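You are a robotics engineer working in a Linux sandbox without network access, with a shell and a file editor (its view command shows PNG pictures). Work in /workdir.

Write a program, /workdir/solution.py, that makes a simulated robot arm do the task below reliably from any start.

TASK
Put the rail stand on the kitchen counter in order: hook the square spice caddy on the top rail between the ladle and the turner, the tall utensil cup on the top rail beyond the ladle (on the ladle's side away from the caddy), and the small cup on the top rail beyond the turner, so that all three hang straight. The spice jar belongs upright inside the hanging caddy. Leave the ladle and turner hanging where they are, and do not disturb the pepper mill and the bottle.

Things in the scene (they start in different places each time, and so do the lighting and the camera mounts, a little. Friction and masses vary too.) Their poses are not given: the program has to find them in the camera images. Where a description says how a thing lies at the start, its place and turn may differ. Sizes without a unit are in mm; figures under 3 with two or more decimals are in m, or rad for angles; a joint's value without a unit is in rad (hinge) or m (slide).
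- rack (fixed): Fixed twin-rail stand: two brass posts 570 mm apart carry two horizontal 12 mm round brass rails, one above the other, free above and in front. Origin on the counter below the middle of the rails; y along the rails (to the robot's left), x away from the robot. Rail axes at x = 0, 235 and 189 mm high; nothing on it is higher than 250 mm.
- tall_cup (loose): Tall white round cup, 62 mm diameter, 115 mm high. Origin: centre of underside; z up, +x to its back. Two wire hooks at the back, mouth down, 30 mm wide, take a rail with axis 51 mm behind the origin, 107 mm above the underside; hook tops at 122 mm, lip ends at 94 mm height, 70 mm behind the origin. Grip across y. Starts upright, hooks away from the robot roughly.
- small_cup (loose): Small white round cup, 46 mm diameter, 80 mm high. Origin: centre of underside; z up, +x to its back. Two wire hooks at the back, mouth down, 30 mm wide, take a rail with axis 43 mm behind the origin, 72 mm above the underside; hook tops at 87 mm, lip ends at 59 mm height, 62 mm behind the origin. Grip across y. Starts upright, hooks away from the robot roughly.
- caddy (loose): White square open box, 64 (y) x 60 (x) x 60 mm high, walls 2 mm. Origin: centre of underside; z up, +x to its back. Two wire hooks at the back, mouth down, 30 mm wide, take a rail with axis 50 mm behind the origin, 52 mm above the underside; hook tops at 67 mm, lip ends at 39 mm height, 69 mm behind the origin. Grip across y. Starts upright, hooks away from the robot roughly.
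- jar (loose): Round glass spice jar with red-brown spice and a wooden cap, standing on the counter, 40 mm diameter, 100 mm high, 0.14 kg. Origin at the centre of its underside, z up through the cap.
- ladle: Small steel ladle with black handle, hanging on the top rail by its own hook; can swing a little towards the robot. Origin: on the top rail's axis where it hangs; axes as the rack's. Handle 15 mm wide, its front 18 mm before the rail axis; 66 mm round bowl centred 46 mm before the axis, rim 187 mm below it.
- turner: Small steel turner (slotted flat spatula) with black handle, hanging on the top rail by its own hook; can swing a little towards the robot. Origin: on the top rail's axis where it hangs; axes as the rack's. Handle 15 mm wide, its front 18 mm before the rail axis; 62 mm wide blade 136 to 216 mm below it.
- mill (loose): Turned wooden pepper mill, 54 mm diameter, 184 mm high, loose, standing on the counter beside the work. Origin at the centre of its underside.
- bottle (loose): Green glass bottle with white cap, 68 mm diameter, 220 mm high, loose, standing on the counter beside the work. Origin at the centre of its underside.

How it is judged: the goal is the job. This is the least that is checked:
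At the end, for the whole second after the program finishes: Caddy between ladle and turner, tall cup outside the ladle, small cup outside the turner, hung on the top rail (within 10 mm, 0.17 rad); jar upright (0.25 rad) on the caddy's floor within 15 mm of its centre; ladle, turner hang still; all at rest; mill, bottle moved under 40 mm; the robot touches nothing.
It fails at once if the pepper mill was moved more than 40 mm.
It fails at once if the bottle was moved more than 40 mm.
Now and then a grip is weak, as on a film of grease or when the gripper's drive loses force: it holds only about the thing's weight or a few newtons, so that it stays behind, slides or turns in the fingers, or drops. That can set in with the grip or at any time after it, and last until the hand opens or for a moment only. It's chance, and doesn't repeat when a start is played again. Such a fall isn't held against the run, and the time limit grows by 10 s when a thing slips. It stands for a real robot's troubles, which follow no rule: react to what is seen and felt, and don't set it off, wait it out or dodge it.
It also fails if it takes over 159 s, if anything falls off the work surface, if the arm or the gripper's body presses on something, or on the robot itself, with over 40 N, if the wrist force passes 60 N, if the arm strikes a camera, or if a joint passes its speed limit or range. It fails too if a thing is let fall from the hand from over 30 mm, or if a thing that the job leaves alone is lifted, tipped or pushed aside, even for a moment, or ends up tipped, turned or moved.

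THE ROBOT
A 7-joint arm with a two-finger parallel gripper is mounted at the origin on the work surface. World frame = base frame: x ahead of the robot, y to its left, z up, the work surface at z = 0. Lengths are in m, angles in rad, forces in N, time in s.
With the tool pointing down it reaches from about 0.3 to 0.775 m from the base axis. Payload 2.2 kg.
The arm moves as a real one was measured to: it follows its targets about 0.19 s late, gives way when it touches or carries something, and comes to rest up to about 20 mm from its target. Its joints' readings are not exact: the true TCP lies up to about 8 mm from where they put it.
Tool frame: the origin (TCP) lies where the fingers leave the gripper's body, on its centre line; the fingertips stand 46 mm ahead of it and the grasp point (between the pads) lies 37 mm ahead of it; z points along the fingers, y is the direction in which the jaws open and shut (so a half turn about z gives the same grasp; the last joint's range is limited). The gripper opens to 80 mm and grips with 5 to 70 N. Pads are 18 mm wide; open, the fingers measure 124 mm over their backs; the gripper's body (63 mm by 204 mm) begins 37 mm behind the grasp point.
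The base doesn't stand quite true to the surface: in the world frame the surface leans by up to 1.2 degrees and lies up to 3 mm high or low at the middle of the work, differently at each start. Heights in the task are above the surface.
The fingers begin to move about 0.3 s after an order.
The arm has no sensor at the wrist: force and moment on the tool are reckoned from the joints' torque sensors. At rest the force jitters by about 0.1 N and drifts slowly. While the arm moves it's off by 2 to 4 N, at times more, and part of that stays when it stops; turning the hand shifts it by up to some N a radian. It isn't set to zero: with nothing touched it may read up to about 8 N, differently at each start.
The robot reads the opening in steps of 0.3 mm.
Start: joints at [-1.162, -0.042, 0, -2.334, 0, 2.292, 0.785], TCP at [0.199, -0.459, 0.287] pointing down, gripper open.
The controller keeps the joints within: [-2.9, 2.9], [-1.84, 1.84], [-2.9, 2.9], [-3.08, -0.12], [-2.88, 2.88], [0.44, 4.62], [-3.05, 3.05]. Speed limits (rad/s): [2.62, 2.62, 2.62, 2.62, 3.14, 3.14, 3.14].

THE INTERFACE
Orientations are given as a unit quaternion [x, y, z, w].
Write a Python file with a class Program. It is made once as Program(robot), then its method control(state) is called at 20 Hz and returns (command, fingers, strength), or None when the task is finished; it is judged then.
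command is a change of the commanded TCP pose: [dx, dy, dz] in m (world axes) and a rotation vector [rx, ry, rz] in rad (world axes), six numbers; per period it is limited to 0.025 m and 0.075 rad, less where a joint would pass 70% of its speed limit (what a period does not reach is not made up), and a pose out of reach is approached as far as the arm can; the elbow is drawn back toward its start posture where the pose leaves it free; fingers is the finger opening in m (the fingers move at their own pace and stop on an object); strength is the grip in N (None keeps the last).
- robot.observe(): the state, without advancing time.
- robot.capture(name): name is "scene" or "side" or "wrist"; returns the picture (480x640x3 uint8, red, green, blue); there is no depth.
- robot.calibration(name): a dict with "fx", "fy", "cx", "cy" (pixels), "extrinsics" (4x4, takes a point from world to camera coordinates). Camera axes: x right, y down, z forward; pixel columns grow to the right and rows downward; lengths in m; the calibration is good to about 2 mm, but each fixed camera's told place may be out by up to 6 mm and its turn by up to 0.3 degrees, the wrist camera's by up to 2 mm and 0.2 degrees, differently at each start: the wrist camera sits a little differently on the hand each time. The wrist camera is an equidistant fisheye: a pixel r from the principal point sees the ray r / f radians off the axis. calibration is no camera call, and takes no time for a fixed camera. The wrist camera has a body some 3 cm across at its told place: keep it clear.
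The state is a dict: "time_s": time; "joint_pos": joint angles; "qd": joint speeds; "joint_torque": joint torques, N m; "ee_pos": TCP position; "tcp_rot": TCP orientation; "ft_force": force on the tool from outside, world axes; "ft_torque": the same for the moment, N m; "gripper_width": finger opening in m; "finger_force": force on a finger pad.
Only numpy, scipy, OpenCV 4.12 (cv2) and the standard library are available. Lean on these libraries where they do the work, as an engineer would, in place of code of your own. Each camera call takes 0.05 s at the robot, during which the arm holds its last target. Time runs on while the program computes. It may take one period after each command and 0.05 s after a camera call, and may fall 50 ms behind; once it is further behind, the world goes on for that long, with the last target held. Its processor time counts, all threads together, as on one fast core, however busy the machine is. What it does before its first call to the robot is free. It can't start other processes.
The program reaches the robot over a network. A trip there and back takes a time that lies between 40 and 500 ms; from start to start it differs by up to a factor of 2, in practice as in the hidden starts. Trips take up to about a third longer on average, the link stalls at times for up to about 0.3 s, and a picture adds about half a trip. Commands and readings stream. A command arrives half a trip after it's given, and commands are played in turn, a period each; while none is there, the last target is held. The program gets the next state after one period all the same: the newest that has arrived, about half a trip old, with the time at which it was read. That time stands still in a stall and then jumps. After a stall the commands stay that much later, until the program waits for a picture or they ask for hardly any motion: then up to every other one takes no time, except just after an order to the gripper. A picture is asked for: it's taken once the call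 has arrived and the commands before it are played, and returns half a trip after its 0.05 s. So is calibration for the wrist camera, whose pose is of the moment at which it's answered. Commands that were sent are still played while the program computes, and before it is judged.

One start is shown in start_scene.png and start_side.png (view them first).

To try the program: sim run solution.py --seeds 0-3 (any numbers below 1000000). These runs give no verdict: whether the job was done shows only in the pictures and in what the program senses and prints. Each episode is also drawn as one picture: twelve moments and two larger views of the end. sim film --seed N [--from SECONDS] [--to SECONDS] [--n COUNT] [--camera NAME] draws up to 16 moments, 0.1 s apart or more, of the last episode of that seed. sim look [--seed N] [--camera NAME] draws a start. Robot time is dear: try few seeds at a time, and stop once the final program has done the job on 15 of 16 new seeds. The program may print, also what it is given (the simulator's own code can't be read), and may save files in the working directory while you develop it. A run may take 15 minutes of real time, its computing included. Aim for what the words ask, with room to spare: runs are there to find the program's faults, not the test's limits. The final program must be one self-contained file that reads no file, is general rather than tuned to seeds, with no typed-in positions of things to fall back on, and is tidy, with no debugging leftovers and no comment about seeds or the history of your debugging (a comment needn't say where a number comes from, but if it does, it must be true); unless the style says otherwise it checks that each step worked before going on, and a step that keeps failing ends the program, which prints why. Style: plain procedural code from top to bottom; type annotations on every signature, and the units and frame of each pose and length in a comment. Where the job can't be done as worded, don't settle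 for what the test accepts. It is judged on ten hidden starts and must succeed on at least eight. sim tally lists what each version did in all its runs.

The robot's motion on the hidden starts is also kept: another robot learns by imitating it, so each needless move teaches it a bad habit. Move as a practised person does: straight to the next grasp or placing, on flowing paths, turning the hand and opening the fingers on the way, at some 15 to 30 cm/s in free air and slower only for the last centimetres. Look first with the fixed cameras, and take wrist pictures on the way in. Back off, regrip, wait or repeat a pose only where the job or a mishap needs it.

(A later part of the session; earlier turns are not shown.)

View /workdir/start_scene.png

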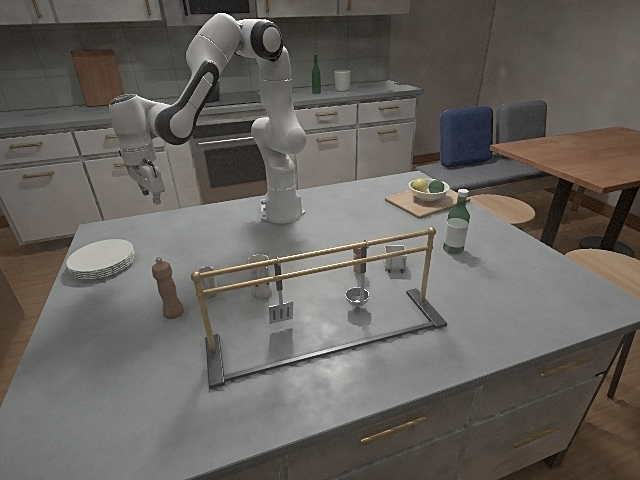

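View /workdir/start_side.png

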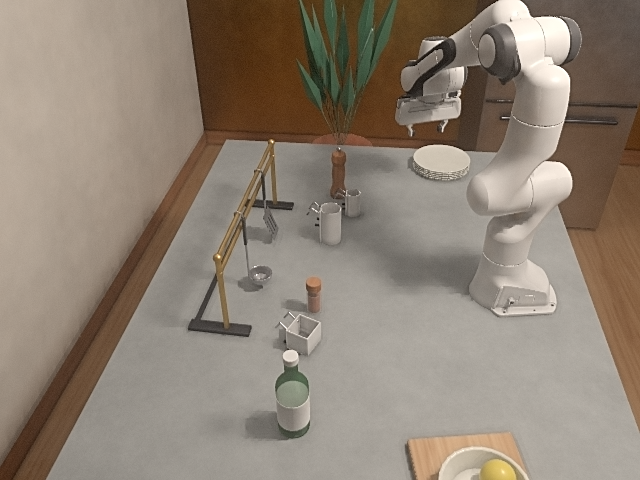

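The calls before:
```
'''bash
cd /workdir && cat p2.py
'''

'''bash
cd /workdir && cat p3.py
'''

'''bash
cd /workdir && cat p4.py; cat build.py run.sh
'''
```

```text

# ---------------------------------------------------------------------------------------------
# Finding the things
# ---------------------------------------------------------------------------------------------
def find_rack(views: list[View]) -> tuple[Array, float]:
    """World pose of the rack, looked for all over the arm's reach, and its score."""
    rack = peaks(views, rack_model(6), pose_at(0.65), 4.0, x=span(0.15, 0.015), y=span(0.2, 0.02), yaw=span(0.4, 0.05))[0]
    rack, _ = polish(views, rack_model(24), rack, 3.0, x=0.005, y=0.005, z=0.002, yaw=0.02)
    return polish(views, rack_model(24), rack, 1.5, x=0.003, y=0.003, z=0.002, yaw=0.01)


def find_utensils(views: list[View], racks: list[Array]) -> tuple[float, float, float]:
    """Places of the ladle and the turner along the rail (m, rack frame), and the fainter one's score.

    `racks` holds the rack's world pose as each view sees it; the first view faces the rails.
    """
    ys = span(POST_Y - 0.05, 0.002)
    handles = match(views[0], HANDLE, racks[0] @ pose_at(y=ys, z=TOP_RAIL), 1.0)
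    first = handles.argmax()
    second = np.where(np.abs(ys - ys[first]) > 0.09, handles, -1).argmax()
    play = pose_at(*np.meshgrid(span(0.008, 0.002), span(0.008, 0.002)), TOP_RAIL)
    bowls = [sum(match(view, BOWL, rack @ pose_at(y=ys[i]) @ play, 0.8).max() for view, rack in zip(views, racks))
             for i in (first, second)]
    ladle, turner = (first, second) if bowls[0] > bowls[1] else (second, first)
    #X print('   bowls',np.round(bowls,2),np.round(handles[[first,second]],2), np.round(np.where((np.abs(ys - ys[first]) > 0.03)&(np.abs(ys - ys[second]) > 0.03), handles, -1).max(),2))
    return float(ys[ladle]), float(ys[turner]), float(handles[second])


def busy_places(view: View, places: Array, name: str) -> Array:
    """Whether the picture has the colour or the edges that the thing would show at world places (..., 3)."""
    tint = cv2.blur(view.channels[RED], (3, 3)) - np.median(view.channels[RED, 200:400, 200:400])
    if name in HOOKED:
        busy = cv2.blur((slope_image(view, LIGHT, 1.0) ** 2).sum(2), (15, 15)) > 0.15
    else:
        busy = tint < -0.08 if name == "bottle" else tint > 0.12
    busy = cv2.dilate((busy * view.unexplained).astype(np.uint8), np.ones((7, 7)))
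    local = apply(np.linalg.inv(view.camera), places + [0, 0, 0.7 * HEIGHT[name]]).astype(np.float32)
    u, v = to_pixels(view, *np.moveaxis(local, -1, 0))
    return cv2.remap(np.where(view.unexplained > 0, 2 * busy, 1).astype(np.uint8), u, v, cv2.INTER_NEAREST)


def triangulate(views: list[View], points: list[Array], weights: Array) -> Array:
    """The point nearest to each camera's ray through its own point, kept near their height; m, world."""
    rays = [(point - view.camera[:3, 3]) / np.linalg.norm(point - view.camera[:3, 3])
            for view, point in zip(views, points)]
    pulls = [weight * (np.eye(3) - np.outer(ray, ray) + np.diag([0, 0, 0.3])) for ray, weight in zip(rays, weights)]
    return np.linalg.solve(sum(pulls), sum(pull @ point for pull, point in zip(pulls, points)))


def refine_standing(views: list[View], name: str, pose: Array) -> tuple[float, list[Array], Array]:
    """Fit a standing thing near a world pose in each view by itself: the calibrations do not quite agree.

    Returns the score, the world pose in each view, and their weighted mean.
    """
    model = whole_model(name, 24)
    turn = {"yaw": 0.05} if name == "caddy" else {}
    slack = 0.024 if name in PROFILE else 0.015  # m
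    fits = []
    for view in views:
        fit = peaks([view], model, pose, 1.0, x=span(slack, 0.003), y=span(slack, 0.003),
                    yaw=span(0.12 if turn else 0.0, 0.12))[0]
        fits.append(polish([view], model, fit, 0.8, x=0.001, y=0.001, **turn))
    poses, scores = [fit for fit, _ in fits], np.array([score for _, score in fits])
    weights = np.maximum(scores, 0.01) ** 2
    yaw = np.average([yaw_of(np.linalg.inv(pose) @ fit) for fit in poses], weights=weights) + yaw_of(pose)
    score = scores.mean()
    if name in HOOKED:
        yaws = yaw + (np.arange(4) * np.pi / 2 if name == "caddy" else span(np.pi, 0.06))
        hooks = np.mean([match(view, hook_model(name), pose_at(*fit[:3, 3], yaws), 0.7)
                         for view, fit in zip(views, poses)], 0)
        best = (hooks + 0.1 * np.cos(yaws)).argmax()  # the hooks tend to point away from the robot
        yaw, score = yaws[best], score + 0.3 * hooks[best]
    place = triangulate(views, [fit[:3, 3] for fit in poses], weights)
    return float(score), [pose_at(*fit[:3, 3], yaw) for fit in poses], pose_at(*place, yaw)


def find_standing(views: list[View], name: str, rack: Array, taken: list[Array]) -> tuple[float, list[Array], Array]:
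    """Search the counter, away from the world poses of the rack and those `taken`; see refine_standing."""
    step = 0.004  # m
    x, y = np.meshgrid(np.arange(0.24, 0.72, step), span(0.56, step), indexing="ij")
    places = np.stack([x, y, np.full_like(x, rack[2, 3])], -1)  # m, world
    free = np.sum([busy_places(view, places, name) for view in views], 0) >= 2 * len(views) - 1
    at_rack = apply(np.linalg.inv(rack), places)  # m, rack frame
    free &= (at_rack[..., 0] < -0.03) | (np.abs(at_rack[..., 1]) > POST_Y + 0.04)
    for other in taken:
        free &= np.hypot(x - other[0, 3], y - other[1, 3]) > 0.045
    if not free.any():
        return 0.0, [], np.eye(4)
    yaws = np.arange(8) * np.pi / 16 if name == "caddy" else np.zeros(1)
    poses = pose_at(*places[free].T[..., None], yaws)
    scores = np.zeros((len(views),) + x.shape + yaws.shape)
    for view, score in zip(views, scores):
        score[free] = match(view, whole_model(name), poses, 1.1)
    joint = (ndimage.maximum_filter(scores, (1, 5, 5, 1)) + 0.1 * scores).mean(0)
    found = []
    for _ in range(4):
        i, j, k = np.unravel_index(joint.argmax(), joint.shape)
        found.append(refine_standing(views, name, pose_at(*places[i, j], yaws[k])))
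        joint[np.hypot(x - x[i, j], y - y[i, j]) < 0.025] = 0.0
    #D b=max(found,key=lambda f:f[0]); LAST[name]=(b[0],max([f[0] for f in found if np.linalg.norm(f[2][:3,3]-b[2][:3,3])>.04]+[0]),free.sum())
    return max(found, key=lambda fit: fit[0])


def cover(view: View, name: str, pose: Array) -> None:
    """Blank a thing at a world pose out of the view, so that its edges are not taken for another's."""
    u, v, *_ = trace(view, whole_model(name), pose[None], 1.0)
    outline = cv2.convexHull(np.stack([u[0], v[0]], 1).round().astype(np.int32))
    cv2.fillConvexPoly(view.unexplained, outline, 0.0)
    cv2.polylines(view.unexplained, [outline], True, 0.0, 3)
    view.slopes.clear()


def cover_rack(view: View, rack: Array) -> None:
    """Blank the rails and posts of the rack, at this world pose, out of the view."""
    u, v, *_ = trace(view, rack_model(150), rack[None], 1.0)
    for column, row in zip(u[0], v[0]):
        cv2.circle(view.unexplained, (round(column), round(row)), 2, 0.0, -1)
    view.slopes.clear()


def find_things(views: list[View], names: list[str], rack: Array) -> dict[str, tuple[Array, float]]:
    """World pose and score of each named thing that stands on the counter, the clearest first."""
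    found: dict[str, tuple[Array, float]] = {}
    waiting = list(names)
    for least in (0.36, 0.0):
        for name in list(waiting):
            score, fits, pose = find_standing(views, name, rack, [pose for pose, _ in found.values()])
            if score >= least:
                found[name] = pose, score
                waiting.remove(name)
                for view, fit in zip(views, fits):
                    cover(view, name, fit)
    return found


def temper(view: View, pose: Array, height: float, level: float, share: float) -> Array:
    """Draw a fitted world pose a share of the way to the world height `level` (m) known before.

    One picture tells the direction to the fitted feature, `height` m up the thing, better than its distance.
    """
    ray = apply(pose, (0, 0, height)) - view.camera[:3, 3]  # m, world axes
    return pose_at(*(share * (level - pose[2, 3]) * ray / ray[2])) @ pose


def see_standing(view: View, name: str, guess: Array) -> tuple[Array, float]:
    """World pose and score of an upright thing in a wrist view, near the world pose `guess`."""
    square = name == "caddy"
    turn = {"yaw": 0.02} if square else {}
    top = top_model(name, 40)
    starts = peaks([view], top_model(name, 16), guess, 3.0, x=span(0.035, 0.0025), y=span(0.035, 0.0025),
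                   z=span(0.008, 0.008), yaw=span(0.24 if square else 0.0, 0.12))
    fits = []
    for start in starts[:4]:
        pose, _ = polish([view], top, start, 2.0, x=0.001, y=0.001, z=0.002, **turn)
        if name == "jar":
            fits.append(polish([view], top, pose, 1.2, x=0.0004, y=0.0004, z=0.001))
            continue
        if square:
            turned = [pose @ pose_at(yaw=quarter * np.pi / 2) for quarter in range(4)]
        else:
            turned = peaks([view], hook_model(name), pose, 1.8, yaw=span(np.pi, 0.02))[:2]
        model = np.vstack([top, hook_model(name), hook_model(name)])
        fits += [polish([view], model, pose, 1.5, x=0.0005, y=0.0005, z=0.001, yaw=0.01) for pose in turned]
        if max(score for _, score in fits) > 0.6:
            break
    pose, score = max(fits, key=lambda fit: fit[1])
    return temper(view, pose, HEIGHT[name], guess[2, 3], 0.5 if name == "jar" else 0.0), score


def see_held(view: View, name: str, guess: Array) -> tuple[Array, float]:
    """World pose and score of a thing that may have slid or turned in the fingers from the world pose `guess`."""
    top = pose_at(z=HEIGHT[name] - 0.02)  # the thing turns about the pads; thing's frame
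    model = held_model(name)
    model[:, :3] -= top[:3, 3]
    turn = {"pitch": 0.02, "yaw": 0.02} if name in HOOKED else {}
    firm = peaks([view], model, guess @ top, 5.0, x=span(0.0045, 0.0015), y=span(0.0015, 0.0015),
                 z=span(0.003, 0.003), yaw=span(0.45 if turn else 0.0, 0.03))[0]
    slipped = peaks([view], model, pose_at(*(guess @ top)[:3, 3], yaw_of(firm)), 6.0, x=span(0.008, 0.002),
                    z=np.arange(-0.036, 0.005, 0.004), pitch=span(0.5 if turn else 0.0, 0.05))
    fits = []
    for pose in (firm, *slipped[:2]):
        pose, _ = polish([view], model, pose, 4.0, x=0.001, y=0.001, z=0.002, **turn)
        fits.append(polish([view], model, pose, 2.0, x=0.0004, y=0.0004, z=0.001, **turn))
    #D if abs(fits[0][1]-fits[1][1])>.03: print('      held scores',[round(f[1],2) for f in fits])
    pose, score = fits[np.argmax([fit[1] for fit in fits] + np.array([0.08, 0, 0])[:len(fits)])]
    return pose @ np.linalg.inv(top), score


def see_rail(view: View, rack: Array, y: float) -> tuple[Array, float]:
    """The rack's world pose, corrected by a wrist view of the rails round `y` (m, rack frame), and its score."""
    spot = pose_at(y=y, z=TOP_RAIL)  # rack frame
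    ends = np.clip([y - 0.1, y + 0.1], 0.02 - POST_Y, POST_Y - 0.02) - y
    heights = (0.0, LOW_RAIL - TOP_RAIL)  # m above the spot

    def outline(pose: Array) -> Array:
        """Seen from above the rails overlap: the model of just the outer two of their four edges."""
        x, _, z = apply(np.linalg.inv(pose), view.camera[:3, 3])  # m, the camera from the spot
        edges = []
        for side, (contrast, channel) in itertools.product((1, -1), ((1, YELLOW), (0, LIGHT))):
            height = max(heights, key=lambda h: (RAIL_RADIUS - side * x) / (z - h))
            both = rod((0, ends[0], height), (0, ends[1], height), 40, RAIL_RADIUS, contrast, channel)
            edges.append(both[side * both[:, 6] < 0])
        return np.vstack(edges)

    both = np.vstack([rod((0, ends[0], h), (0, ends[1], h), 20, RAIL_RADIUS, 1, YELLOW) for h in heights])
    fits = []
    for pose in peaks([view], both, rack @ spot, 4.0, x=span(0.026, 0.001), yaw=span(0.04, 0.01))[:3]:
        pose = peaks([view], outline(pose), pose, 2.5, x=span(0.005, 0.0005), z=span(0.012, 0.004), yaw=span(0.01, 0.01))[0]
        fits.append(polish([view], outline(pose), pose, 1.2, x=0.0002, z=0.001, yaw=0.002, roll=0.003))
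    pose, score = max(fits, key=lambda fit: fit[1])
    # The height rests on the outline's width, so end on the very steepest part of each edge.
    pose, _ = polish([replace(view, knee=0.2, slopes={})], outline(pose), pose, 1.2, x=0.0002, z=0.002, yaw=0.002, roll=0.005)
    # If the low rail shows, that width also depends on the counter's lean, and says little.
    alone = not outline(pose)[:, 2].any()
    pose = temper(view, pose_at(*pose[:3, 3], yaw_of(pose)), 0.0, rack[2, 3] + TOP_RAIL, 0.35 if alone else 0.8)
    return pose @ np.linalg.inv(spot), score


def see_hung(view: View, name: str, guess: Array) -> tuple[Array, float]:
    """World pose and score of a thing that hangs near the world pose `guess`."""
    hooks = [hook_model(name)] if name in HOOKED else []
    if view.fisheye:
        model = np.vstack([top_model(name, 32)] + hooks)
        starts = peaks([view], model, guess, 2.0, x=span(0.012, 0.0015), y=span(0.036, 0.0015), z=span(0.008, 0.004))
        fits = [polish([view], model, pose, 1.2, x=0.0004, y=0.0004, z=0.001, yaw=0.01) for pose in starts[:3]]
    else:
        model = np.vstack([whole_model(name, 32)] + hooks)
        starts = peaks([view], model, guess, 1.0, x=span(0.006, 0.003), y=span(0.036, 0.003), z=span(0.004, 0.004))
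        fits = [polish([view], model, pose, 0.8, x=0.0005, y=0.0005, z=0.0005, yaw=0.01) for pose in starts[:2]]
    return max(fits, key=lambda fit: fit[1])
```

```text

# ---------------------------------------------------------------------------------------------
# Keeping clear. The hand frame has its origin at the TCP, z up the wrist, x toward the wrist
# camera and y along the jaws' travel. A solid is a list of boxes (centre x, y, z, half sizes
# x, y, z, radius of the upright edges), in m; an obstacle is a cloud of world points in m.
# ---------------------------------------------------------------------------------------------
TOOL_IN_HAND = pose_at(roll=np.pi)
PAD_DEPTH = 0.037  # m from the TCP down to the grasp point
FULL_OPEN = 0.08  # m
REGRIP_COST = 3.0  # of having to set a thing down on the way; a grasp's lean costs 1 per rad
HOVER = 0.09  # m back along the hand's z from a grasp: where the wrist picture is taken


@dataclass
class World:
    """What is known of the scene; poses in the world frame, places along the rail in m in the rack frame."""
    rack: Array
    ladle_y: float
    turner_y: float
    things: dict[str, Array]
    racks_seen: list[Array]  # the rack's pose as each fixed camera sees it
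    aligned: bool = False  # whether the poses have been shifted to agree with the wrist camera


@dataclass
class Grasp:
    """A way to hold a thing."""
    hand: Array  # pose of the hand in the thing's frame
    width: float  # m between the pads when shut on it
    opening: float  # m between the pads on the way in
    direct: bool  # whether the thing can go to its place in this grip
    cost: float


def hand_solid(opening: float) -> list[tuple]:
    """Body, fingers, camera and wrist with the fingers at this opening (m); hand frame."""
    fingers = [(0, side * (opening / 2 + 0.011), -0.023, 0.011, 0.011, 0.023, 0.003) for side in (1, -1)]
    return fingers + [(0, 0, 0.04, 0.0315, 0.102, 0.04, 0.015), (0.067, 0.008, 0.045, 0.017, 0.017, 0.017, 0.01),
                      (0, 0, 0.19, 0.052, 0.052, 0.11, 0.052), (0.05, 0, 0.11, 0.04, 0.03, 0.03, 0.025)]


def thing_solid(name: str) -> list[tuple]:
    """A carried thing, in its own frame."""
    h = HEIGHT[name]  # m
    body = [(0, 0, h / 2, HALF_X[name], HALF_Y[name], h / 2, 0.0 if name == "caddy" else HALF_X[name])]
    return body + ([(SEAT[name][0], 0, h - 0.007, 0.02, HOOK_Y[name] + 0.002, 0.014, 0)] if name in HOOKED else [])


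def hoop(radius: float, z: float, x: float = 0.0, y: float = 0.0) -> Array:
    """Points round a level circle about (x, y, z), m."""
    angles = np.arange(12) * np.pi / 6
    return np.stack([x + radius * np.cos(angles), y + radius * np.sin(angles), np.full(12, z)], 1)


def thing_cloud(name: str, pose: Array) -> Array:
    """Points on a thing at a world pose."""
    heights = np.linspace(0, HEIGHT[name], round(HEIGHT[name] / 0.018) + 1)  # m
    if name in PROFILE:
        points = [hoop(np.interp(z, *zip(*PROFILE[name])), z) for z in heights]
    elif name == "caddy":
        points = [rim_model(name, 16)[::2, :3] * (1.03, 1.03, 0) + (0, 0, z) for z in heights]
    else:
        points = [hoop(HALF_X[name], z) for z in heights]
    if name in HOOKED:
        points += [SEAT[name] + [(x, y, z) for y in (HOOK_Y[name], -HOOK_Y[name])
                                 for x, z in ((-0.015, 0.003), (0, 0.015), (0.019, -0.013), (-0.006, -0.046))]]
    return apply(pose, np.vstack(points))


def rack_cloud(world: World) -> Array:
    """Points on the rack and on the two utensils."""
    points = [np.linspace((x, -POST_Y, z + dz), (x, POST_Y, z + dz), 36)
              for z in (TOP_RAIL, LOW_RAIL) for x, dz in ((-RAIL_RADIUS, 0), (0, RAIL_RADIUS))]
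    for y in (-POST_Y, POST_Y):
        points += [np.linspace((-0.008, y + dy, 0), (-0.008, y + dy, 0.25), 15) for dy in (-0.008, 0.008)]
        points.append(np.linspace((-0.06, y, 0.01), (0, y, 0.01), 4))
    for y in (world.ladle_y, world.turner_y):
        points.append(np.linspace((-0.018, y, 0.05), (-0.018, y, 0.245), 12))
    points.append(hoop(0.033, TOP_RAIL - 0.187, -0.046, world.ladle_y))
    points += [np.linspace((-0.018, world.turner_y + dy, 0.1), (-0.045, world.turner_y + dy, 0.02), 5)
               for dy in (-0.031, 0, 0.031)]
    return apply(world.rack, np.vstack(points))


def obstacles(world: World, but: Optional[str] = None) -> Array:
    """Points on everything but the named thing."""
    return np.vstack([rack_cloud(world)] + [thing_cloud(name, pose) for name, pose in world.things.items() if name != but])


def clearance(solid: list[tuple], poses: Array, cloud: Array) -> Array:
    """Distance in m, up to 0.05, from the solid at each of the poses (N, 4, 4) to the cloud; negative inside."""
    boxes = np.array(solid, np.float32)
    local = ((cloud - poses[:, None, :3, 3]) @ poses[:, :3, :3]).astype(np.float32)
    low, high = (boxes[:, :3] - boxes[:, 3:6]).min(0) - 0.05, (boxes[:, :3] + boxes[:, 3:6]).max(0) + 0.05
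    near = ((local > low) & (local < high)).all(2)
    out = np.abs(local[near][:, None] - boxes[:, :3]) - boxes[:, 3:6]
    x, y = out[..., 0] + boxes[:, 6], out[..., 1] + boxes[:, 6]
    level = np.hypot(np.maximum(x, 0), np.maximum(y, 0)) + np.minimum(np.maximum(x, y), 0) - boxes[:, 6]
    gaps = np.full(near.shape, 0.05)
    gaps[near] = (np.hypot(np.maximum(level, 0), np.maximum(out[..., 2], 0))
                  + np.minimum(np.maximum(level, out[..., 2]), 0)).min(1)
    return np.minimum(gaps.min(1), 0.05)


def hand_vector(hand: Array) -> Array:
    """x, y, z (m), yaw, pitch, roll (rad) of a world pose of the hand, the yaw within the last joint's turn."""
    angles = Rotation.from_matrix(hand[:3, :3]).as_euler("ZYX")
    middle = np.arctan2(hand[1, 3], hand[0, 3]) + np.pi / 4  # the yaw at which the last joint is at zero
    angles[0] = middle + (angles[0] - middle + np.pi) % (2 * np.pi) - np.pi
    return np.concatenate([hand[:3, 3], angles])


def arm_room(hands: Array) -> Array:
    """For world poses of the hand (N, 4, 4), how far the arm is from an awkward posture, in rad.

    Negative if the wrist is nearly straight, where it would have to spin, or the elbow is nearly
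    stretched or folded. The arm is taken to lie in an upright plane.
    """
    up, flange = hands[:, :3, 2], hands[:, :3, 3] + 0.173 * hands[:, :3, 2]
    outward = flange * (1, 1, 0) / np.hypot(flange[:, :1], flange[:, 1:2])
    forearm = outward
    for _ in range(3):
        offset = forearm - up * (forearm * up).sum(1, keepdims=True)
        wrist = flange - 0.088 * offset / np.linalg.norm(offset, axis=1, keepdims=True) - (0, 0, 0.333)  # m, from the shoulder
        level, length = np.hypot(wrist[:, 0], wrist[:, 1]), np.linalg.norm(wrist, axis=1)
        # The upper arm is 0.327 m long, the forearm 0.393 m; the forearm's axis is 0.21 rad off its chord.
        corner = np.arccos(np.clip((length ** 2 + 0.393 ** 2 - 0.327 ** 2) / (2 * length * 0.393), -1, 1))
        slope = (np.arctan2(wrist[:, 2], level) - corner - 0.21)[:, None]
        forearm = np.cos(slope) * wrist * (1, 1, 0) / level[:, None] + np.sin(slope) * (0, 0, 1)
    bend = np.arccos(-(forearm * up).sum(1))
    #D LAST['bend']=bend
    lean = np.arccos(np.minimum(up[:, 2], 1.0))
    return np.minimum(bend - 0.12 - 0.7 * np.minimum(lean, 0.35), 5 * np.minimum(0.69 - length, length - 0.23))


def reachable(hands: Array) -> bool:
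    """Whether the arm can put the hand at each of the world poses (N, 4, 4) with room to spare."""
    x, y, _, yaw, lean, _ = hand_vector(hands[0])
    return abs(yaw - np.arctan2(y, x) - np.pi / 4) < 2.7 - abs(lean) and arm_room(hands).min() > 0


# ---------------------------------------------------------------------------------------------
# Choosing grasps, their order, and paths
# ---------------------------------------------------------------------------------------------
PERIOD = 0.05  # s between commands
TURN_LENGTH = 0.24  # m of travel that one rad of turning counts for
METRIC = np.array([1, 1, 1, TURN_LENGTH, TURN_LENGTH, TURN_LENGTH])  # makes all parts of a hand vector m


def rail_place(world: World, name: str) -> float:
    """Where along the rail a thing belongs: m, rack frame."""
    if name in ("caddy", "jar"):
        return (world.ladle_y + world.turner_y) / 2
    near, far = (world.ladle_y, world.turner_y) if name == "tall_cup" else (world.turner_y, world.ladle_y)
    return (near + np.sign(near - far) * (POST_Y - 0.015)) / 2


def goal_pose(world: World, name: str, rack: Array) -> Array:
    """World pose of a thing in its place, given the rack's world pose."""
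    if name == "jar":
        return goal_pose(world, "caddy", rack) @ pose_at(z=0.002)
    return rack @ pose_at(y=rail_place(world, name), z=TOP_RAIL) @ pose_at(*-SEAT[name])


def list_grasps(name: str) -> list[Grasp]:
    """Grasps from above, cheapest first: across the thing, or else pinching its wall to draw it out of a corner."""
    def hand(x: float, y: float, yaw: float, lean: float, sink: float) -> Array:
        depth = (sink - HALF_X[name] * abs(np.sin(lean))) / np.cos(lean)  # m of the grasp point below the top
        return pose_at(x, y, HEIGHT[name] - depth, yaw, lean) @ pose_at(z=PAD_DEPTH)

    facet = np.pi / 8
    width = 2 * HALF_Y[name]
    turns = {"jar": np.arange(-7, 9) * facet, "caddy": [0, np.pi]}.get(name, np.array([0, 1, -1, 8, 7, 9]) * facet)
    grasps = []
    for turn, lean in itertools.product(turns, (0.0, -0.25, -0.5, 0.25, 0.5)):
        direct = -0.3 <= lean <= 0 and (name == "jar" or abs(turn) < 0.5)
        cost = abs(lean) + (0.2 if name == "jar" else 1.5) * min(abs(turn), 1.0) + 0.1 * abs(turn)
        grasps.append(Grasp(hand(0, 0, turn, lean, 0.025 if turn == 0 else 0.022), width,
                            min(width + 0.026, FULL_OPEN), direct, cost + (0 if direct else REGRIP_COST)))
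    if name in HOOKED:
        for side, flip, lean in itertools.product(np.arange(4, 13, 4 if name == "caddy" else 1) * facet,
                                                  (1, -1), (0.0, -0.3, 0.3)):
            x, y = (HALF_X[name] - 0.0015) * np.cos(side), (HALF_Y[name] - 0.0015) * np.sin(side)
            turn = (side + flip * np.pi / 2 + np.pi) % (2 * np.pi) - np.pi
            direct = lean <= 0 and abs(turn) < 0.1
            grasps.append(Grasp(hand(x, y, turn, lean, 0.022), 0.003, 0.018, direct,
                                2 + 0.2 * abs(turn) + abs(lean) + (0 if direct else REGRIP_COST)))
    return sorted(grasps, key=lambda grasp: grasp.cost)


GRASPS = {name: list_grasps(name) for name in HOOKED + ("jar",)}


def choose_grasp(world: World, name: str, begun: Optional[Grasp] = None) -> tuple[Grasp, float, float]:
    """The best grasp of a thing where it stands, its cost, and its clearance in m; a grasp `begun` has the edge."""
    pose, goal, cloud = world.things[name], goal_pose(world, name, world.rack), obstacles(world, name)
    best = GRASPS[name][0], np.inf, -1.0
    for grasp in GRASPS[name]:
        edge = 1.0 if begun and begun.hand is grasp.hand else 0.0
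        if grasp.cost - edge >= best[1]:
            continue
        way_in = pose @ grasp.hand @ pose_at(z=np.linspace(0, HOVER, 4))
        if reachable(way_in):
            solid = hand_solid(grasp.opening)
            if grasp.direct and name in HOOKED and clearance(solid, (goal @ grasp.hand)[None], cloud)[0] < 0.006:
                grasp = replace(grasp, direct=False, cost=grasp.cost + REGRIP_COST)
            gap = clearance(solid, way_in, cloud).min()
            cost = grasp.cost - edge + (max(0.0, 0.02 - gap) / 0.005) ** 2
            best = min(best, (grasp, cost, gap), key=lambda option: option[1])
    return best


def choose_next(world: World, todo: list[str], start: Array) -> str:
    """The thing to fetch first, in the order with the roomiest grasps and least travel from `start` (m, world)."""
    costs: dict[tuple, float] = {}

    def order_cost(order: tuple[str, ...]) -> float:
        total, at = 0.0, start
        for i, name in enumerate(order):
            key = name, frozenset(order[:i])
            if key not in costs:
                moved = {other: goal_pose(world, other, world.rack) for other in order[:i]}
                costs[key] = choose_grasp(replace(world, things={**world.things, **moved}), name)[1]
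            total += costs[key] + np.linalg.norm(world.things[name][:2, 3] - at[:2])
            at = goal_pose(world, name, world.rack)[:3, 3]
        return total

    orders = [order for order in itertools.permutations(todo)
              if "jar" not in order or "caddy" not in order[order.index("jar"):]]
    return min(orders, key=order_cost)[0]


def choose_free_spot(world: World, name: str, grip: Array, start: Array) -> Array:
    """World pose on the counter near the world pose `start` where a thing can be set down and gripped anew.

    `grip` is the hand's pose in the thing's frame.
    """
    x, y = (grid.ravel() for grid in np.meshgrid(start[0, 3] + span(0.21, 0.03), start[1, 3] + span(0.21, 0.03)))
    yaws = np.array([[yaw_of(start)], [yaw_of(world.rack)]])
    spots = pose_at(x, y, start[2, 3], yaws).reshape(-1, 4, 4)
    ways = (np.hypot(x - start[0, 3], y - start[1, 3]) + 0.05 * np.abs(np.sin((yaws - yaw_of(start)) / 2))).ravel()  # m
    cloud = obstacles(world, name)
    best, least = start, np.inf
    for i in np.argsort(ways):
        if ways[i] >= least:
            break
        spot, hands = spots[i], spots[i] @ np.array([grip, GRASPS[name][0].hand])
        in_front = apply(np.linalg.inv(world.rack), spot[:3, 3])[0] < -0.1
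        if in_front and 0.34 < np.hypot(*spot[:2, 3]) < 0.62 and reachable(hands) and reachable(hands[1:]):
            gap = min(clearance(hand_solid(FULL_OPEN), np.vstack([hands, hands @ pose_at(z=HOVER)]), cloud).min(),
                      clearance(thing_solid(name), spot[None], cloud)[0])
            cost = ways[i] + 20 * max(0.0, 0.028 - gap)
            if cost < least:
                best, least = spot, cost
    return best


def curve(knots: Any, count: int = 200) -> Array:
    """Hand vectors along the smooth curve that starts and ends on the given ones and rounds off the rest."""
    degree = min(3, len(knots) - 1)
    breaks = np.concatenate([np.zeros(degree), np.linspace(0, 1, len(knots) - degree + 1), np.ones(degree)])
    return interpolate.BSpline(breaks, np.array(knots), degree)(np.linspace(0, 1, count))


def timed(path: Array, speed: float, last_speed: float, creep: float = 0.0) -> Array:
    """Hand vectors, one per period, along a path: at up to `speed`, its last `creep` m at `last_speed` (m/s)."""
    moves = np.diff(path * METRIC, axis=0)
    lengths = np.linalg.norm(moves, axis=1) + 1e-9
    along = np.concatenate([[0], np.cumsum(lengths)])
    bends = np.pad(np.linalg.norm(np.diff(moves / lengths[:, None], axis=0), axis=1) / lengths[1:], 1) + 1e-6
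    speeds = np.minimum(np.minimum(speed, np.sqrt(0.7 / bends)), last_speed + 4 * np.maximum(0, along[-1] - along - creep))
    speeds[0] = 0.01
    # No more than 0.6 m/s2, speeding up or slowing down.
    speeds = np.sqrt((speeds[None] ** 2 + 1.2 * np.abs(along[None] - along[:, None])).min(1))
    times = np.concatenate([[0], np.cumsum(2 * lengths / (speeds[1:] + speeds[:-1]))])
    reached = np.interp(np.arange(0, times[-1] + 2 * PERIOD, PERIOD), times, along)
    return interpolate.interp1d(along, path, axis=0)(np.clip(ndimage.uniform_filter1d(reached, 3), 0, along[-1]))


def plan_path(start: Array, leave: Any, arrive: Any, goal: Array, cloud: Array, opening: float,
              load: Optional[tuple[str, Array]] = None) -> Array:
    """The quickest of a family of arcs between two hand vectors that keeps clear of the cloud.

    The arc sets off along `leave` and comes in from `arrive` (m, world axes). `load` is the name of
    a carried thing and the hand's pose in its frame.
    """
    first, last = start + np.pad(leave, (0, 3)), goal + np.pad(arrive, (0, 3))
    family = []
    for height, back, share in itertools.product((0.0, 0.2, 0.24, 0.28, 0.32, 0.36, 0.42), (0.0, 0.05, 0.1), (0.25, 0.0)):
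        vias = np.array([first + share * (last - first), last + share * (first - last)])
        vias[:, 2] = np.maximum(vias[:, 2], height)
        radii = np.hypot(vias[:, :1], vias[:, 1:2])
        vias[:, :2] *= np.maximum(radii - back, 0.33) / radii
        family.append([start, first, *vias, last, goal])
    family = np.unique(family, axis=0)
    seconds = [len(timed(curve(knots, 60), 0.28, 0.05)) * PERIOD for knots in family]
    best, least = 0, np.inf
    for i in np.argsort(seconds):
        if seconds[i] >= least:
            break
        hands = pose_at(*curve(family[i], 31).T)
        travel = np.cumsum(np.linalg.norm(np.diff(hands[:, :3, 3], axis=0, prepend=start[None, :3]), axis=1))  # m
        gaps = clearance(hand_solid(opening), hands, cloud)
        if load:
            gaps = np.minimum(gaps, clearance(thing_solid(load[0]), hands @ np.linalg.inv(load[1]), cloud))
        # The ends are as tight as they are; the margin grows with the distance from them.
        wanted = np.minimum(0.03, np.minimum(gaps[0] + 0.1 * travel, gaps[-1] + 0.1 * (travel[-1] - travel)))
        cost = seconds[i] + 80 * max(0.0, (wanted - gaps).max() - 0.003) + 150 * max(0.0, 0.008 - gaps.min())
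        cost += 10 * max(0.0, -arm_room(hands).min())
        if cost < least:
            best, least = i, cost
            #D LAST['path']=np.array([travel[-1],gaps.min(),(wanted-gaps).max(),arm_room(hands).min()]).round(3)*1000
    return curve(family[best])
```

```text

# ---------------------------------------------------------------------------------------------
# Moving the arm. Each step of the job is a generator that yields one command per period.
# ---------------------------------------------------------------------------------------------
LAG = 0.19  # s by which the arm follows its targets
LINK_PERIODS = 4  # periods until a command shows in the state
GRIP, HARD_GRIP = 40.0, 70.0  # N
Steps = Generator[tuple, None, Any]


class Trouble(Exception):
    """The job cannot go on; the message says why."""


@dataclass
class Arm:
    """The robot, with what has been asked of it. Hand vectors are in m and rad, world frame."""
    robot: Any
    state: dict
    wanted: Array  # hand vector that the arm should be at
    sent: Array  # hand vector last commanded: `wanted` with lead and droop made up for
    expected: list[Array]  # where the commands should have brought the hand, one per period
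    droop: Array  # how far the hand settles from its command
    mount: Array  # pose of the wrist camera in the hand frame
    lens: dict  # the wrist camera's calibration
    fingers: float = FULL_OPEN  # m, ordered opening
    strength: float = GRIP  # N, ordered grip
    holding: bool = False
    read_at: float = -1.0  # s, time of the last state used for `droop`


def hand_pose(state: dict) -> Array:
    """World pose of the hand as the robot reads it."""
    pose = pose_at(*state["ee_pos"])
    pose[:3, :3] = Rotation.from_quat(state["tcp_rot"]).as_matrix()
    return pose @ TOOL_IN_HAND


def connect(robot: Any) -> Arm:
    """Start from where the arm rests."""
    lens = robot.calibration("wrist")
    state = robot.observe()
    hand = hand_pose(state)
    here = hand_vector(hand)
    return Arm(robot, state, here, here, [here] * (LINK_PERIODS + 1), np.zeros(6),
               np.linalg.inv(lens["extrinsics"] @ hand), lens)


def weak(state: dict) -> bool:
    """Whether shut fingers press much less than they should."""
    return state["finger_force"] < 0.7 * GRIP


def step(arm: Arm, wanted: Array, trim: bool = False) -> tuple:
    """The command for one period; with `trim`, also learn how far the arm settles off its commands."""
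    speed = np.linalg.norm((arm.expected[1] - arm.expected[0]) * METRIC) / PERIOD  # m/s
    if trim and arm.state["time_s"] > arm.read_at:
        off = hand_vector(hand_pose(arm.state)) - arm.expected[0]
        arm.droop = np.clip(arm.droop + 0.15 / (1 + (speed / 0.04) ** 2) * (off - arm.droop), -0.02 / METRIC, 0.02 / METRIC)
    arm.read_at = arm.state["time_s"]
    target = wanted + (wanted - arm.wanted) * (0.35 * LAG / PERIOD) - arm.droop
    move = target - arm.sent
    target = arm.sent + move / max(1.0, np.linalg.norm(move[:3]) / 0.024, np.linalg.norm(move[3:]) / 0.07)
    turn = Rotation.from_euler("ZYX", target[3:]) * Rotation.from_euler("ZYX", arm.sent[3:]).inv()
    command = np.concatenate([target[:3] - arm.sent[:3], turn.as_rotvec()])
    arm.expected = arm.expected[1:] + [arm.expected[-1] + (target - arm.expected[-1]) * PERIOD / (LAG + PERIOD / 2)]
    arm.wanted, arm.sent = wanted, target
    if arm.fingers > 0:
        arm.strength = GRIP
    elif arm.holding and weak(arm.state):
        arm.strength = HARD_GRIP
    return command, arm.fingers, arm.strength


def hold(arm: Arm, periods: int) -> Steps:
    """Stay where the arm is."""
    for _ in range(periods):
        yield step(arm, arm.wanted)


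def follow(arm: Arm, targets: Array, stop: Callable[[dict], bool], trim: bool = False) -> Steps:
    """Play hand vectors, one per period; returns how many were left when `stop` cut the move short."""
    for i, wanted in enumerate(targets):
        if stop(arm.state):
            return len(targets) - i
        yield step(arm, wanted, trim)
    return 0


def halt(arm: Arm) -> None:
    """Give up the part of a move that the lagging arm has not made yet."""
    arm.wanted = arm.expected[-1] + arm.droop


def move_in(arm: Arm, targets: Array, limit: float, stop: Callable[[dict], bool] = lambda state: False,
            shut: bool = False) -> Steps:
    """Play hand vectors toward a contact, and stop if the force on the hand changes by `limit` (N).

    With `shut` the slow fingers are ordered shut while the arm catches up.
    Returns from the last target to where the hand got: m, world axes.
    """
    before = arm.state["ft_force"]

    def stopped(state: dict) -> bool:
        return np.linalg.norm(state["ft_force"] - before) > limit or stop(state)

    def arrived(state: dict) -> bool:
        miss = state["ee_pos"] - targets[-1, :3]
        return np.hypot(*miss[:2]) < 0.005 and abs(miss[2]) < 0.006

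    if not (yield from follow(arm, targets, stopped, True)):
        arm.fingers = 0.0 if shut else arm.fingers
        yield from follow(arm, np.tile(targets[-1], (16, 1)), lambda state: stopped(state) or arrived(state), True)
    if stopped(arm.state):
        arm.wanted = hand_vector(hand_pose(arm.state))
    #D print('      in',round(arm.state['time_s'],2),'miss',(arm.state["ee_pos"] - targets[-1, :3])*1000,'dF',arm.state['ft_force']-before)
    return arm.state["ee_pos"] - targets[-1, :3]


def shut_fingers(arm: Arm) -> Steps:
    """Shut the fingers and wait until they press on something or meet."""
    arm.fingers = 0.0
    for _ in range(40):
        before = arm.state
        yield step(arm, arm.wanted)
        still = abs(arm.state["gripper_width"] - before["gripper_width"]) < 0.0005
        if arm.state["gripper_width"] < 0.001 or (still and min(arm.state["finger_force"], before["finger_force"]) > 2):
            return


def open_fingers(arm: Arm, opening: float) -> Steps:
    """Order an opening (m) and wait until the fingers have let go."""
    arm.fingers, arm.holding = opening, False
    free = min(arm.state["gripper_width"] + 0.004, opening - 0.002)  # m
    yield from follow(arm, np.tile(arm.wanted, (40, 1)), lambda state: state["gripper_width"] > free)


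def wrist_view(arm: Arm) -> Steps:
    """Let the hand come to rest and take a wrist picture; returns the view."""
    yield from hold(arm, 3)
    picture = arm.robot.capture("wrist")
    arm.state = arm.robot.observe()
    hand = hand_pose(arm.state)
    # An offset beyond what the arm droops is a part of the commands that the controller left out.
    off = hand_vector(hand) - arm.sent
    left_out = off - np.clip(off, -0.01 / METRIC, 0.01 / METRIC)
    #D if np.abs(left_out).max()>0: print('      LEFT OUT',left_out*1000)
    arm.sent, arm.wanted = arm.sent + left_out, arm.wanted + left_out
    arm.expected = [arm.sent] * len(arm.expected)
    return make_view(picture, arm.lens, hand @ arm.mount, True)


def fixed_view(arm: Arm, camera: str) -> View:
    """A picture from a fixed camera."""
    lens = arm.robot.calibration(camera)
    return make_view(arm.robot.capture(camera), lens, np.linalg.inv(lens["extrinsics"]), False)


# ---------------------------------------------------------------------------------------------
# The job
# ---------------------------------------------------------------------------------------------
FIXED_CAMERAS = ("scene", "side")
ATTEMPTS = 6  # per thing


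def survey(arm: Arm) -> World:
    """Find everything with the fixed cameras."""
    views = [fixed_view(arm, camera) for camera in FIXED_CAMERAS]
    rack, score = find_rack(views)
    if score < 0.3:
        raise Trouble("the rack is not to be seen")
    seen = [polish([view], rack_model(24), rack, 1.5, x=0.003, y=0.003, yaw=0.005, roll=0.005)[0] for view in views]
    ladle_y, turner_y, score = find_utensils(views, seen)
    if score < 0.3:
        raise Trouble("the ladle and the turner are not both to be seen")
    for view, pose in zip(views, seen):
        cover_rack(view, pose)
    found = find_things(views, ["bottle", "mill", "tall_cup", "jar", "small_cup", "caddy"], rack)
    for name, (_, score) in found.items():
        if score < 0.08:
            raise Trouble(f"the {name} is not to be seen")
    # The counter is nearer to z = 0 than the fixed cameras can tell.
    things = {name: pose_at(*pose[:2, 3], 0.0, yaw_of(pose)) for name, (pose, _) in found.items()}
    return World(pose_at(*rack[:2, 3], 0.0, yaw_of(rack)), ladle_y, turner_y, things, seen)


def travel(arm: Arm, world: World, goal: Array, opening: float) -> Steps:
    """Take the empty hand to a world pose, setting the fingers to `opening` (m) once they are clear."""
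    hand = pose_at(*arm.wanted)
    cloud = obstacles(world)
    hemmed_in = clearance(hand_solid(arm.fingers), hand[None], cloud)[0] < 0.015
    leave = hand[:3, 2] * 0.06 if hemmed_in else np.zeros(3)
    path = plan_path(arm.wanted, leave, goal[:3, 2] * 0.02, hand_vector(goal), cloud, max(opening, arm.fingers))
    #D if LAST['path'][2]>5 or LAST['path'][1]<2 or LAST['path'][3]<0: print('      travel',LAST['path'])
    for i, wanted in enumerate(timed(path, 0.28, 0.05)):
        if i >= 8 or not hemmed_in:
            arm.fingers = opening
        yield step(arm, wanted)
    arm.fingers = opening


def look_at(arm: Arm, world: World, name: str) -> Steps:
    """Go above a thing and measure it with the wrist camera; returns how to grip it, or None if it is not seen.

    If the picture calls for quite another grasp, the hand turns to that and looks again.
    """
    grasp, _, gap = choose_grasp(world, name)
    for _ in range(3):
        yield from travel(arm, world, world.things[name] @ grasp.hand @ pose_at(z=HOVER), grasp.opening)
        view = yield from wrist_view(arm)
        pose, score = see_standing(view, name, world.things[name])
        #D print('  look',name,round(arm.state['time_s'],1),round(score,2),(pose-world.things[name])[:3,3]*1000,(pose[:3,3]*1000).round(),round(yaw_of(world.things[name]),2),round(yaw_of(pose),2)); SHOW(view,name,pose)
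        if score < 0.28:
            return None
        if not world.aligned:
            # Most of the first difference is between the cameras, and so holds for everything else too.
            shift = pose_at(*(pose - world.things[name])[:2, 3])
            world.rack = shift @ world.rack
            world.things = {other: shift @ where for other, where in world.things.items()}
            world.aligned = True
        world.things[name] = pose
        grasp, _, gap = choose_grasp(world, name, grasp)
        turn = hand_vector(pose @ grasp.hand)[3:] - arm.wanted[3:]  # rad
        if np.abs(turn).max() < (0.7 if gap > 0.03 else 0.35) and abs(grasp.opening - arm.fingers) < 0.002:
            break
    #D if grasp.cost or gap<.02: print('      grasp',hand_vector(grasp.hand),grasp.width,grasp.direct,round(gap,3))
    if gap < 0.003:
        raise Trouble(f"there is no room to grip the {name}")
    return grasp


def search(arm: Arm, world: World, name: str) -> Steps:
    """Look all over the counter for a thing that is not where it was thought to be."""
    print(f"looking for the {name}")
    world.things.pop(name)
    yield from travel(arm, world, pose_at(*arm.wanted[:2] * 0.42 / np.hypot(*arm.wanted[:2]), 0.33), FULL_OPEN)
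    view = yield from wrist_view(arm)
    views = [fixed_view(arm, camera) for camera in FIXED_CAMERAS]
    for view, rack in zip(views, world.racks_seen):
        cover_rack(view, rack)
        for other, pose in world.things.items():
            cover(view, other, rack @ np.linalg.inv(world.rack) @ pose)
    score, _, pose = find_standing(views, name, world.rack, list(world.things.values()))
    #D print('  search',name,score,pose[:3,3])
    if score < 0.2:
        raise Trouble(f"the {name} is nowhere to be seen standing")
    world.things[name] = pose


def reach_for(arm: Arm, world: World, name: str, grasp: Grasp) -> Steps:
    """Put the open fingers round the thing that has just been measured; returns whether they got there."""
    hand = world.things[name] @ grasp.hand
    knots = [arm.wanted] + [hand_vector(hand @ pose_at(z=back)) for back in (0.08, 0.06, 0.03, 0.0)]
    miss = yield from move_in(arm, timed(curve(knots), 0.15, 0.03), 12.0, shut=True)
    if np.linalg.norm(miss) > 0.012:
        print(f"the hand met something on the way to the {name}")
        arm.fingers = grasp.opening
        return False
    return True


def grip(arm: Arm, world: World, name: str, grasp: Grasp) -> Steps:
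    """Shut the fingers on a thing; returns the grasp as it came out, or None."""
    yield from shut_fingers(arm)
    width = arm.state["gripper_width"]
    #D print('      gripped',round(arm.state['time_s'],2),round(width,4),round(arm.state['finger_force']),(arm.state['ee_pos']-arm.wanted[:3])*1000)
    if abs(width - grasp.width) > 0.005 or width < 0.001:
        print(f"the fingers did not shut on the {name} as they should")
        yield from open_fingers(arm, grasp.opening)
        return None
    arm.holding = True
    # The jaws centre the thing between them; otherwise it keeps its place.
    thing = np.linalg.inv(hand_pose(arm.state)) @ world.things[name]  # hand frame
    thing[1, 3] = np.linalg.inv(grasp.hand)[1, 3]
    return replace(grasp, hand=np.linalg.inv(thing), width=width)


def lost(grasp: Grasp, state: dict) -> bool:
    """Whether the thing has left the fingers."""
    return state["gripper_width"] < max(grasp.width - 0.008, 0.5 * grasp.width)


def carry(arm: Arm, world: World, name: str, grasp: Grasp, goal: Array, arrive: Any) -> Steps:
    """Take the held thing to a world pose, coming in from `arrive` (m, world axes); returns whether it got there.

    A grip that weakens stops the move, unless the goal is nearer than the counter.
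    """
    leave = pose_at(*arm.wanted)[:3, 2] * 0.07
    path = plan_path(arm.wanted, leave, arrive, hand_vector(goal @ grasp.hand), obstacles(world, name), grasp.width,
                     (name, grasp.hand))
    #D if LAST['path'][1]<15 or LAST['path'][3]<0: print('      carry',LAST['path'])

    def failing(state: dict) -> bool:
        return lost(grasp, state) or (weak(state) and np.linalg.norm(arm.wanted[:3] - path[-1, :3]) > 0.06)

    if (yield from follow(arm, timed(path, 0.25, 0.05), failing)):
        halt(arm)
        return False
    return True


def set_down(arm: Arm, world: World, name: str, grasp: Grasp, spot: Array, leave: Any = (0, 0, 0)) -> Steps:
    """Stand the held thing at a world pose on the counter, setting off along `leave` (m, world axes).

    It may have slid down in the fingers, so the last centimetres are felt for. Returns whether it was let go there.
    """
    goal = hand_vector(spot @ grasp.hand)
    drop = np.clip(arm.wanted[2] + leave[2] - goal[2], 0.0, 0.05)  # m
    path = plan_path(arm.wanted, leave, (0, 0, drop), goal, obstacles(world, name), grasp.width, (name, grasp.hand))
    #D print('      set down',round(arm.state['time_s'],2),spot[:3,3],LAST['path'],arm.state['finger_force'])
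    miss = yield from move_in(arm, timed(path, 0.25, 0.05, 0.025), 12.0, lambda state: lost(grasp, state))
    if lost(grasp, arm.state):
        return False
    if miss[2] > 0.045:
        raise Trouble(f"something is in the way of setting the {name} down")
    yield from open_fingers(arm, grasp.opening)
    world.things[name] = spot
    return True


def hang(arm: Arm, world: World, name: str, grasp: Grasp) -> Steps:
    """Hook the held thing on the top rail; returns whether it was let go there."""
    before_rail = pose_at(-0.025, 0, 0.052)  # from the hanging pose; thing's frame
    if not (yield from carry(arm, world, name, grasp, goal_pose(world, name, world.rack) @ before_rail, (-0.03, 0, 0))):
        return False
    for _ in range(3):
        view = yield from wrist_view(arm)
        hand = hand_pose(arm.state)
        held, score = see_held(view, name, hand @ np.linalg.inv(grasp.hand))
        rack, rail_score = see_rail(view, world.rack, rail_place(world, name))
        #D print('  hang',name,round(arm.state['time_s'],1),'held',round(score,2),DIFF(name,hand@np.linalg.inv(grasp.hand),held),'rail',round(rail_score,2),(rack-world.rack)[:3,3]*1000,round(rack[2,3]*1000,1),'y',round(rail_place(world,name),2),'ff',round(arm.state['finger_force'])); SHOW(view,name,held,rack)
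        if lost(grasp, arm.state) or score < 0.3 or rail_score < 0.25:
            return False
        goal, grasp.hand = goal_pose(world, name, rack), np.linalg.inv(held) @ hand
        world.rack = pose_at(*(goal - goal_pose(world, name, world.rack))[:3, 3]) @ world.rack
        knots = [arm.wanted] + [hand_vector(goal @ pose_at(x, 0, z) @ grasp.hand)
                                for x, z in ((-0.001, 0.04), (-0.001, 0.02), (0.0, 0.002))]
        miss = yield from move_in(arm, timed(curve(knots), 0.09, 0.03), 9.0)
        if miss[2] < 0.013 or lost(grasp, arm.state):
            yield from open_fingers(arm, grasp.opening)
            world.things[name] = goal
            return True
        print(f"the hooks of the {name} did not go over the rail")
        back = [arm.wanted, arm.wanted + (0, 0, 0.015, 0, 0, 0), hand_vector(goal @ before_rail @ grasp.hand)]
        yield from follow(arm, timed(curve(back), 0.1, 0.05), lambda state: lost(grasp, state))
    return False


def stand_in_caddy(arm: Arm, world: World, grasp: Grasp) -> Steps:
    """Lower the held jar onto the hanging caddy's floor; returns whether it was let go there."""
    # The jar is round: count it as turned so that the camera comes over the caddy's back.
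    turn = pose_at(yaw=yaw_of(grasp.hand))
    world.things["jar"], grasp.hand = world.things["jar"] @ turn, turn.T @ grasp.hand
    above = pose_at(z=HEIGHT["caddy"] + 0.035)  # caddy's frame
    if not (yield from carry(arm, world, "jar", grasp, world.things["caddy"] @ above, (-0.03, 0, 0))):
        return False
    for _ in range(3):
        view = yield from wrist_view(arm)
        hand = hand_pose(arm.state)
        held, score = see_held(view, "jar", hand @ np.linalg.inv(grasp.hand))
        cover(view, "jar", held)
        caddy, caddy_score = see_hung(view, "caddy", world.things["caddy"])
        #D print('  jar',round(arm.state['time_s'],1),'held',round(score,2),DIFF('jar',hand@np.linalg.inv(grasp.hand),held),'caddy',round(caddy_score,2),(caddy-world.things['caddy'])[:3,3]*1000,'ff',round(arm.state['finger_force'])); SHOW(view,'jar',held); SHOW(view,'caddy',caddy)
        if lost(grasp, arm.state) or score < 0.2 or caddy_score < 0.15:
            return False
        # Seen from above, a slide of the jar is uncertain: feel for the floor over that distance.
        slid = max(0.0, (hand @ np.linalg.inv(grasp.hand))[2, 3] - held[2, 3])  # m
        world.things["caddy"], holding = caddy, np.linalg.inv(held) @ hand
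        knots = [arm.wanted] + [hand_vector(caddy @ pose_at(z=z) @ holding) for z in (0.08, 0.06, 0.03, 0.002 - slid)]
        miss = yield from move_in(arm, timed(curve(knots), 0.12, 0.03, slid), 8.0)
        if miss[2] < 0.022 + slid or lost(grasp, arm.state):
            yield from open_fingers(arm, grasp.opening)
            world.things["jar"] = caddy @ pose_at(z=0.002)
            return True
        print("the jar did not go into the caddy")
        back = [arm.wanted, hand_vector(caddy @ above @ holding)]
        yield from follow(arm, timed(curve(back), 0.1, 0.05), lambda state: lost(grasp, state))
    return False


def deliver(arm: Arm, world: World, name: str, planned: Grasp) -> Steps:
    """Pick up the thing that has just been measured and take it to its place; returns whether it was let go there."""
    if not (yield from reach_for(arm, world, name, planned)):
        return False
    for _ in range(3):
        grasp = yield from grip(arm, world, name, planned)
        if grasp is None:
            return False
        start = arm.wanted
        if not grasp.direct:
            spot = choose_free_spot(world, name, grasp.hand, world.things[name])
            if (yield from set_down(arm, world, name, grasp, spot, pose_at(*start)[:3, 2] * 0.04)):
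                return False
        elif (yield from stand_in_caddy(arm, world, grasp) if name == "jar" else hang(arm, world, name, grasp)):
            return True
        if not lost(grasp, arm.state):
            print(f"the grip on the {name} is not to be trusted: setting it down")
            rise = np.linalg.norm(arm.wanted[:3] - start[:3])  # m
            here = pose_at(*arm.wanted) @ np.linalg.inv(grasp.hand)
            below = pose_at(*here[:2, 3], world.things[name][2, 3], yaw_of(here))
            spot = world.things[name] if rise < 0.09 else choose_free_spot(world, name, grasp.hand, below)
            if (yield from set_down(arm, world, name, grasp, spot)):
                if rise < 0.025:
                    continue
                return False
        print(f"the {name} slipped out of the fingers")
        #D print('      at',round(arm.state['time_s'],2),arm.state['ee_pos'],start[:3])
        arm.fingers, arm.holding = grasp.opening, False
        if np.linalg.norm(arm.state["ee_pos"][:2] - start[:2]) > 0.04:
            yield from search(arm, world, name)
        return False
    return False


def in_place(arm: Arm, world: World, names: list[str]) -> list[str]:
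    """Those of the named things that the camera facing the rails sees in their places."""
    view = fixed_view(arm, FIXED_CAMERAS[0])
    scores = [see_hung(view, name, goal_pose(world, name, world.racks_seen[0]))[1] for name in names]
    #D print('  check',names,np.array(scores))
    return [name for name, score in zip(names, scores) if score > 0.17]


def still_there(arm: Arm, world: World, name: str) -> Steps:
    """Look from close by whether a thing is in its place."""
    goal = world.things[name]
    yield from travel(arm, world, goal @ pose_at(z=HEIGHT[name] + 0.1), FULL_OPEN)
    view = yield from wrist_view(arm)
    pose, score = see_hung(view, name, goal)
    #D print('  still there',name,score,(pose-goal)[:3,3]*1000); SHOW(view,name,pose)
    return score > 0.35


def job(arm: Arm) -> Steps:
    """The whole task."""
    world = survey(arm)
    todo, unchecked = list(GRASPS), []
    attempts = dict.fromkeys(todo, 0)
    name = None
    while todo or unchecked:
        if todo:
            name = name if name in todo else choose_next(world, todo, arm.wanted)
            attempts[name] += 1
            if attempts[name] > ATTEMPTS:
                raise Trouble(f"the {name} is not in its place after {ATTEMPTS} attempts")
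            grasp = yield from look_at(arm, world, name)
        else:
            yield from travel(arm, world, pose_at(-0.06, 0, 0.07) @ pose_at(*arm.wanted), arm.fingers)
            unchecked = list(GRASPS)

        # While the arm stands anyway, see that what was let go has stayed in its place.
        confirmed = in_place(arm, world, unchecked) if unchecked else []
        doubtful, unchecked = [other for other in unchecked if other not in confirmed], []
        for other in doubtful:
            if not (yield from still_there(arm, world, other)):
                print(f"the {other} is not in its place")
                yield from search(arm, world, other)
                todo.append(other)
        if doubtful or not todo:
            name = None
        elif grasp is None:
            yield from search(arm, world, name)
        elif (yield from deliver(arm, world, name, grasp)):
            todo.remove(name)
            unchecked.append(name)
    print("all three hang on the rail, and the jar stands in the caddy")


class Program:
    """Runs the job, one command per call."""

    def __init__(self, robot: Any) -> None:
        self.arm = connect(robot)
        self.steps = job(self.arm)

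    def control(self, state: dict) -> Optional[tuple]:
        self.arm.state = state
        try:
            return next(self.steps, None)
        except Trouble as trouble:
            print(f"stopped: {trouble}")
            return None
import re
src=''.join(open(f'p{i}.py').read() for i in (1,2,3,4))
open('debug.py','w').write(src.replace('#D ','')+open('tail.py').read())
open('solution.py','w').write(re.sub(r'(?m)^ *#[DX] .*\n','',src))
#!/bin/bash
python3 build.py
sim run debug.py --seeds $1 > last.txt
python3 - <<'P'
import re,os
t=open('last.txt').read(); print(t)
for b in re.split(r'(?m)^(?=seed \d+:)',t):
    m=re.match(r'seed (\d+):',b); k=re.search(r'REC (\d+)',b)
    if m and k: os.replace(f'rec/{k[1]}.pkl',f'rec/s{m[1]}.pkl'); open(f'rec/s{m[1]}.txt','w').write(b)
P
```

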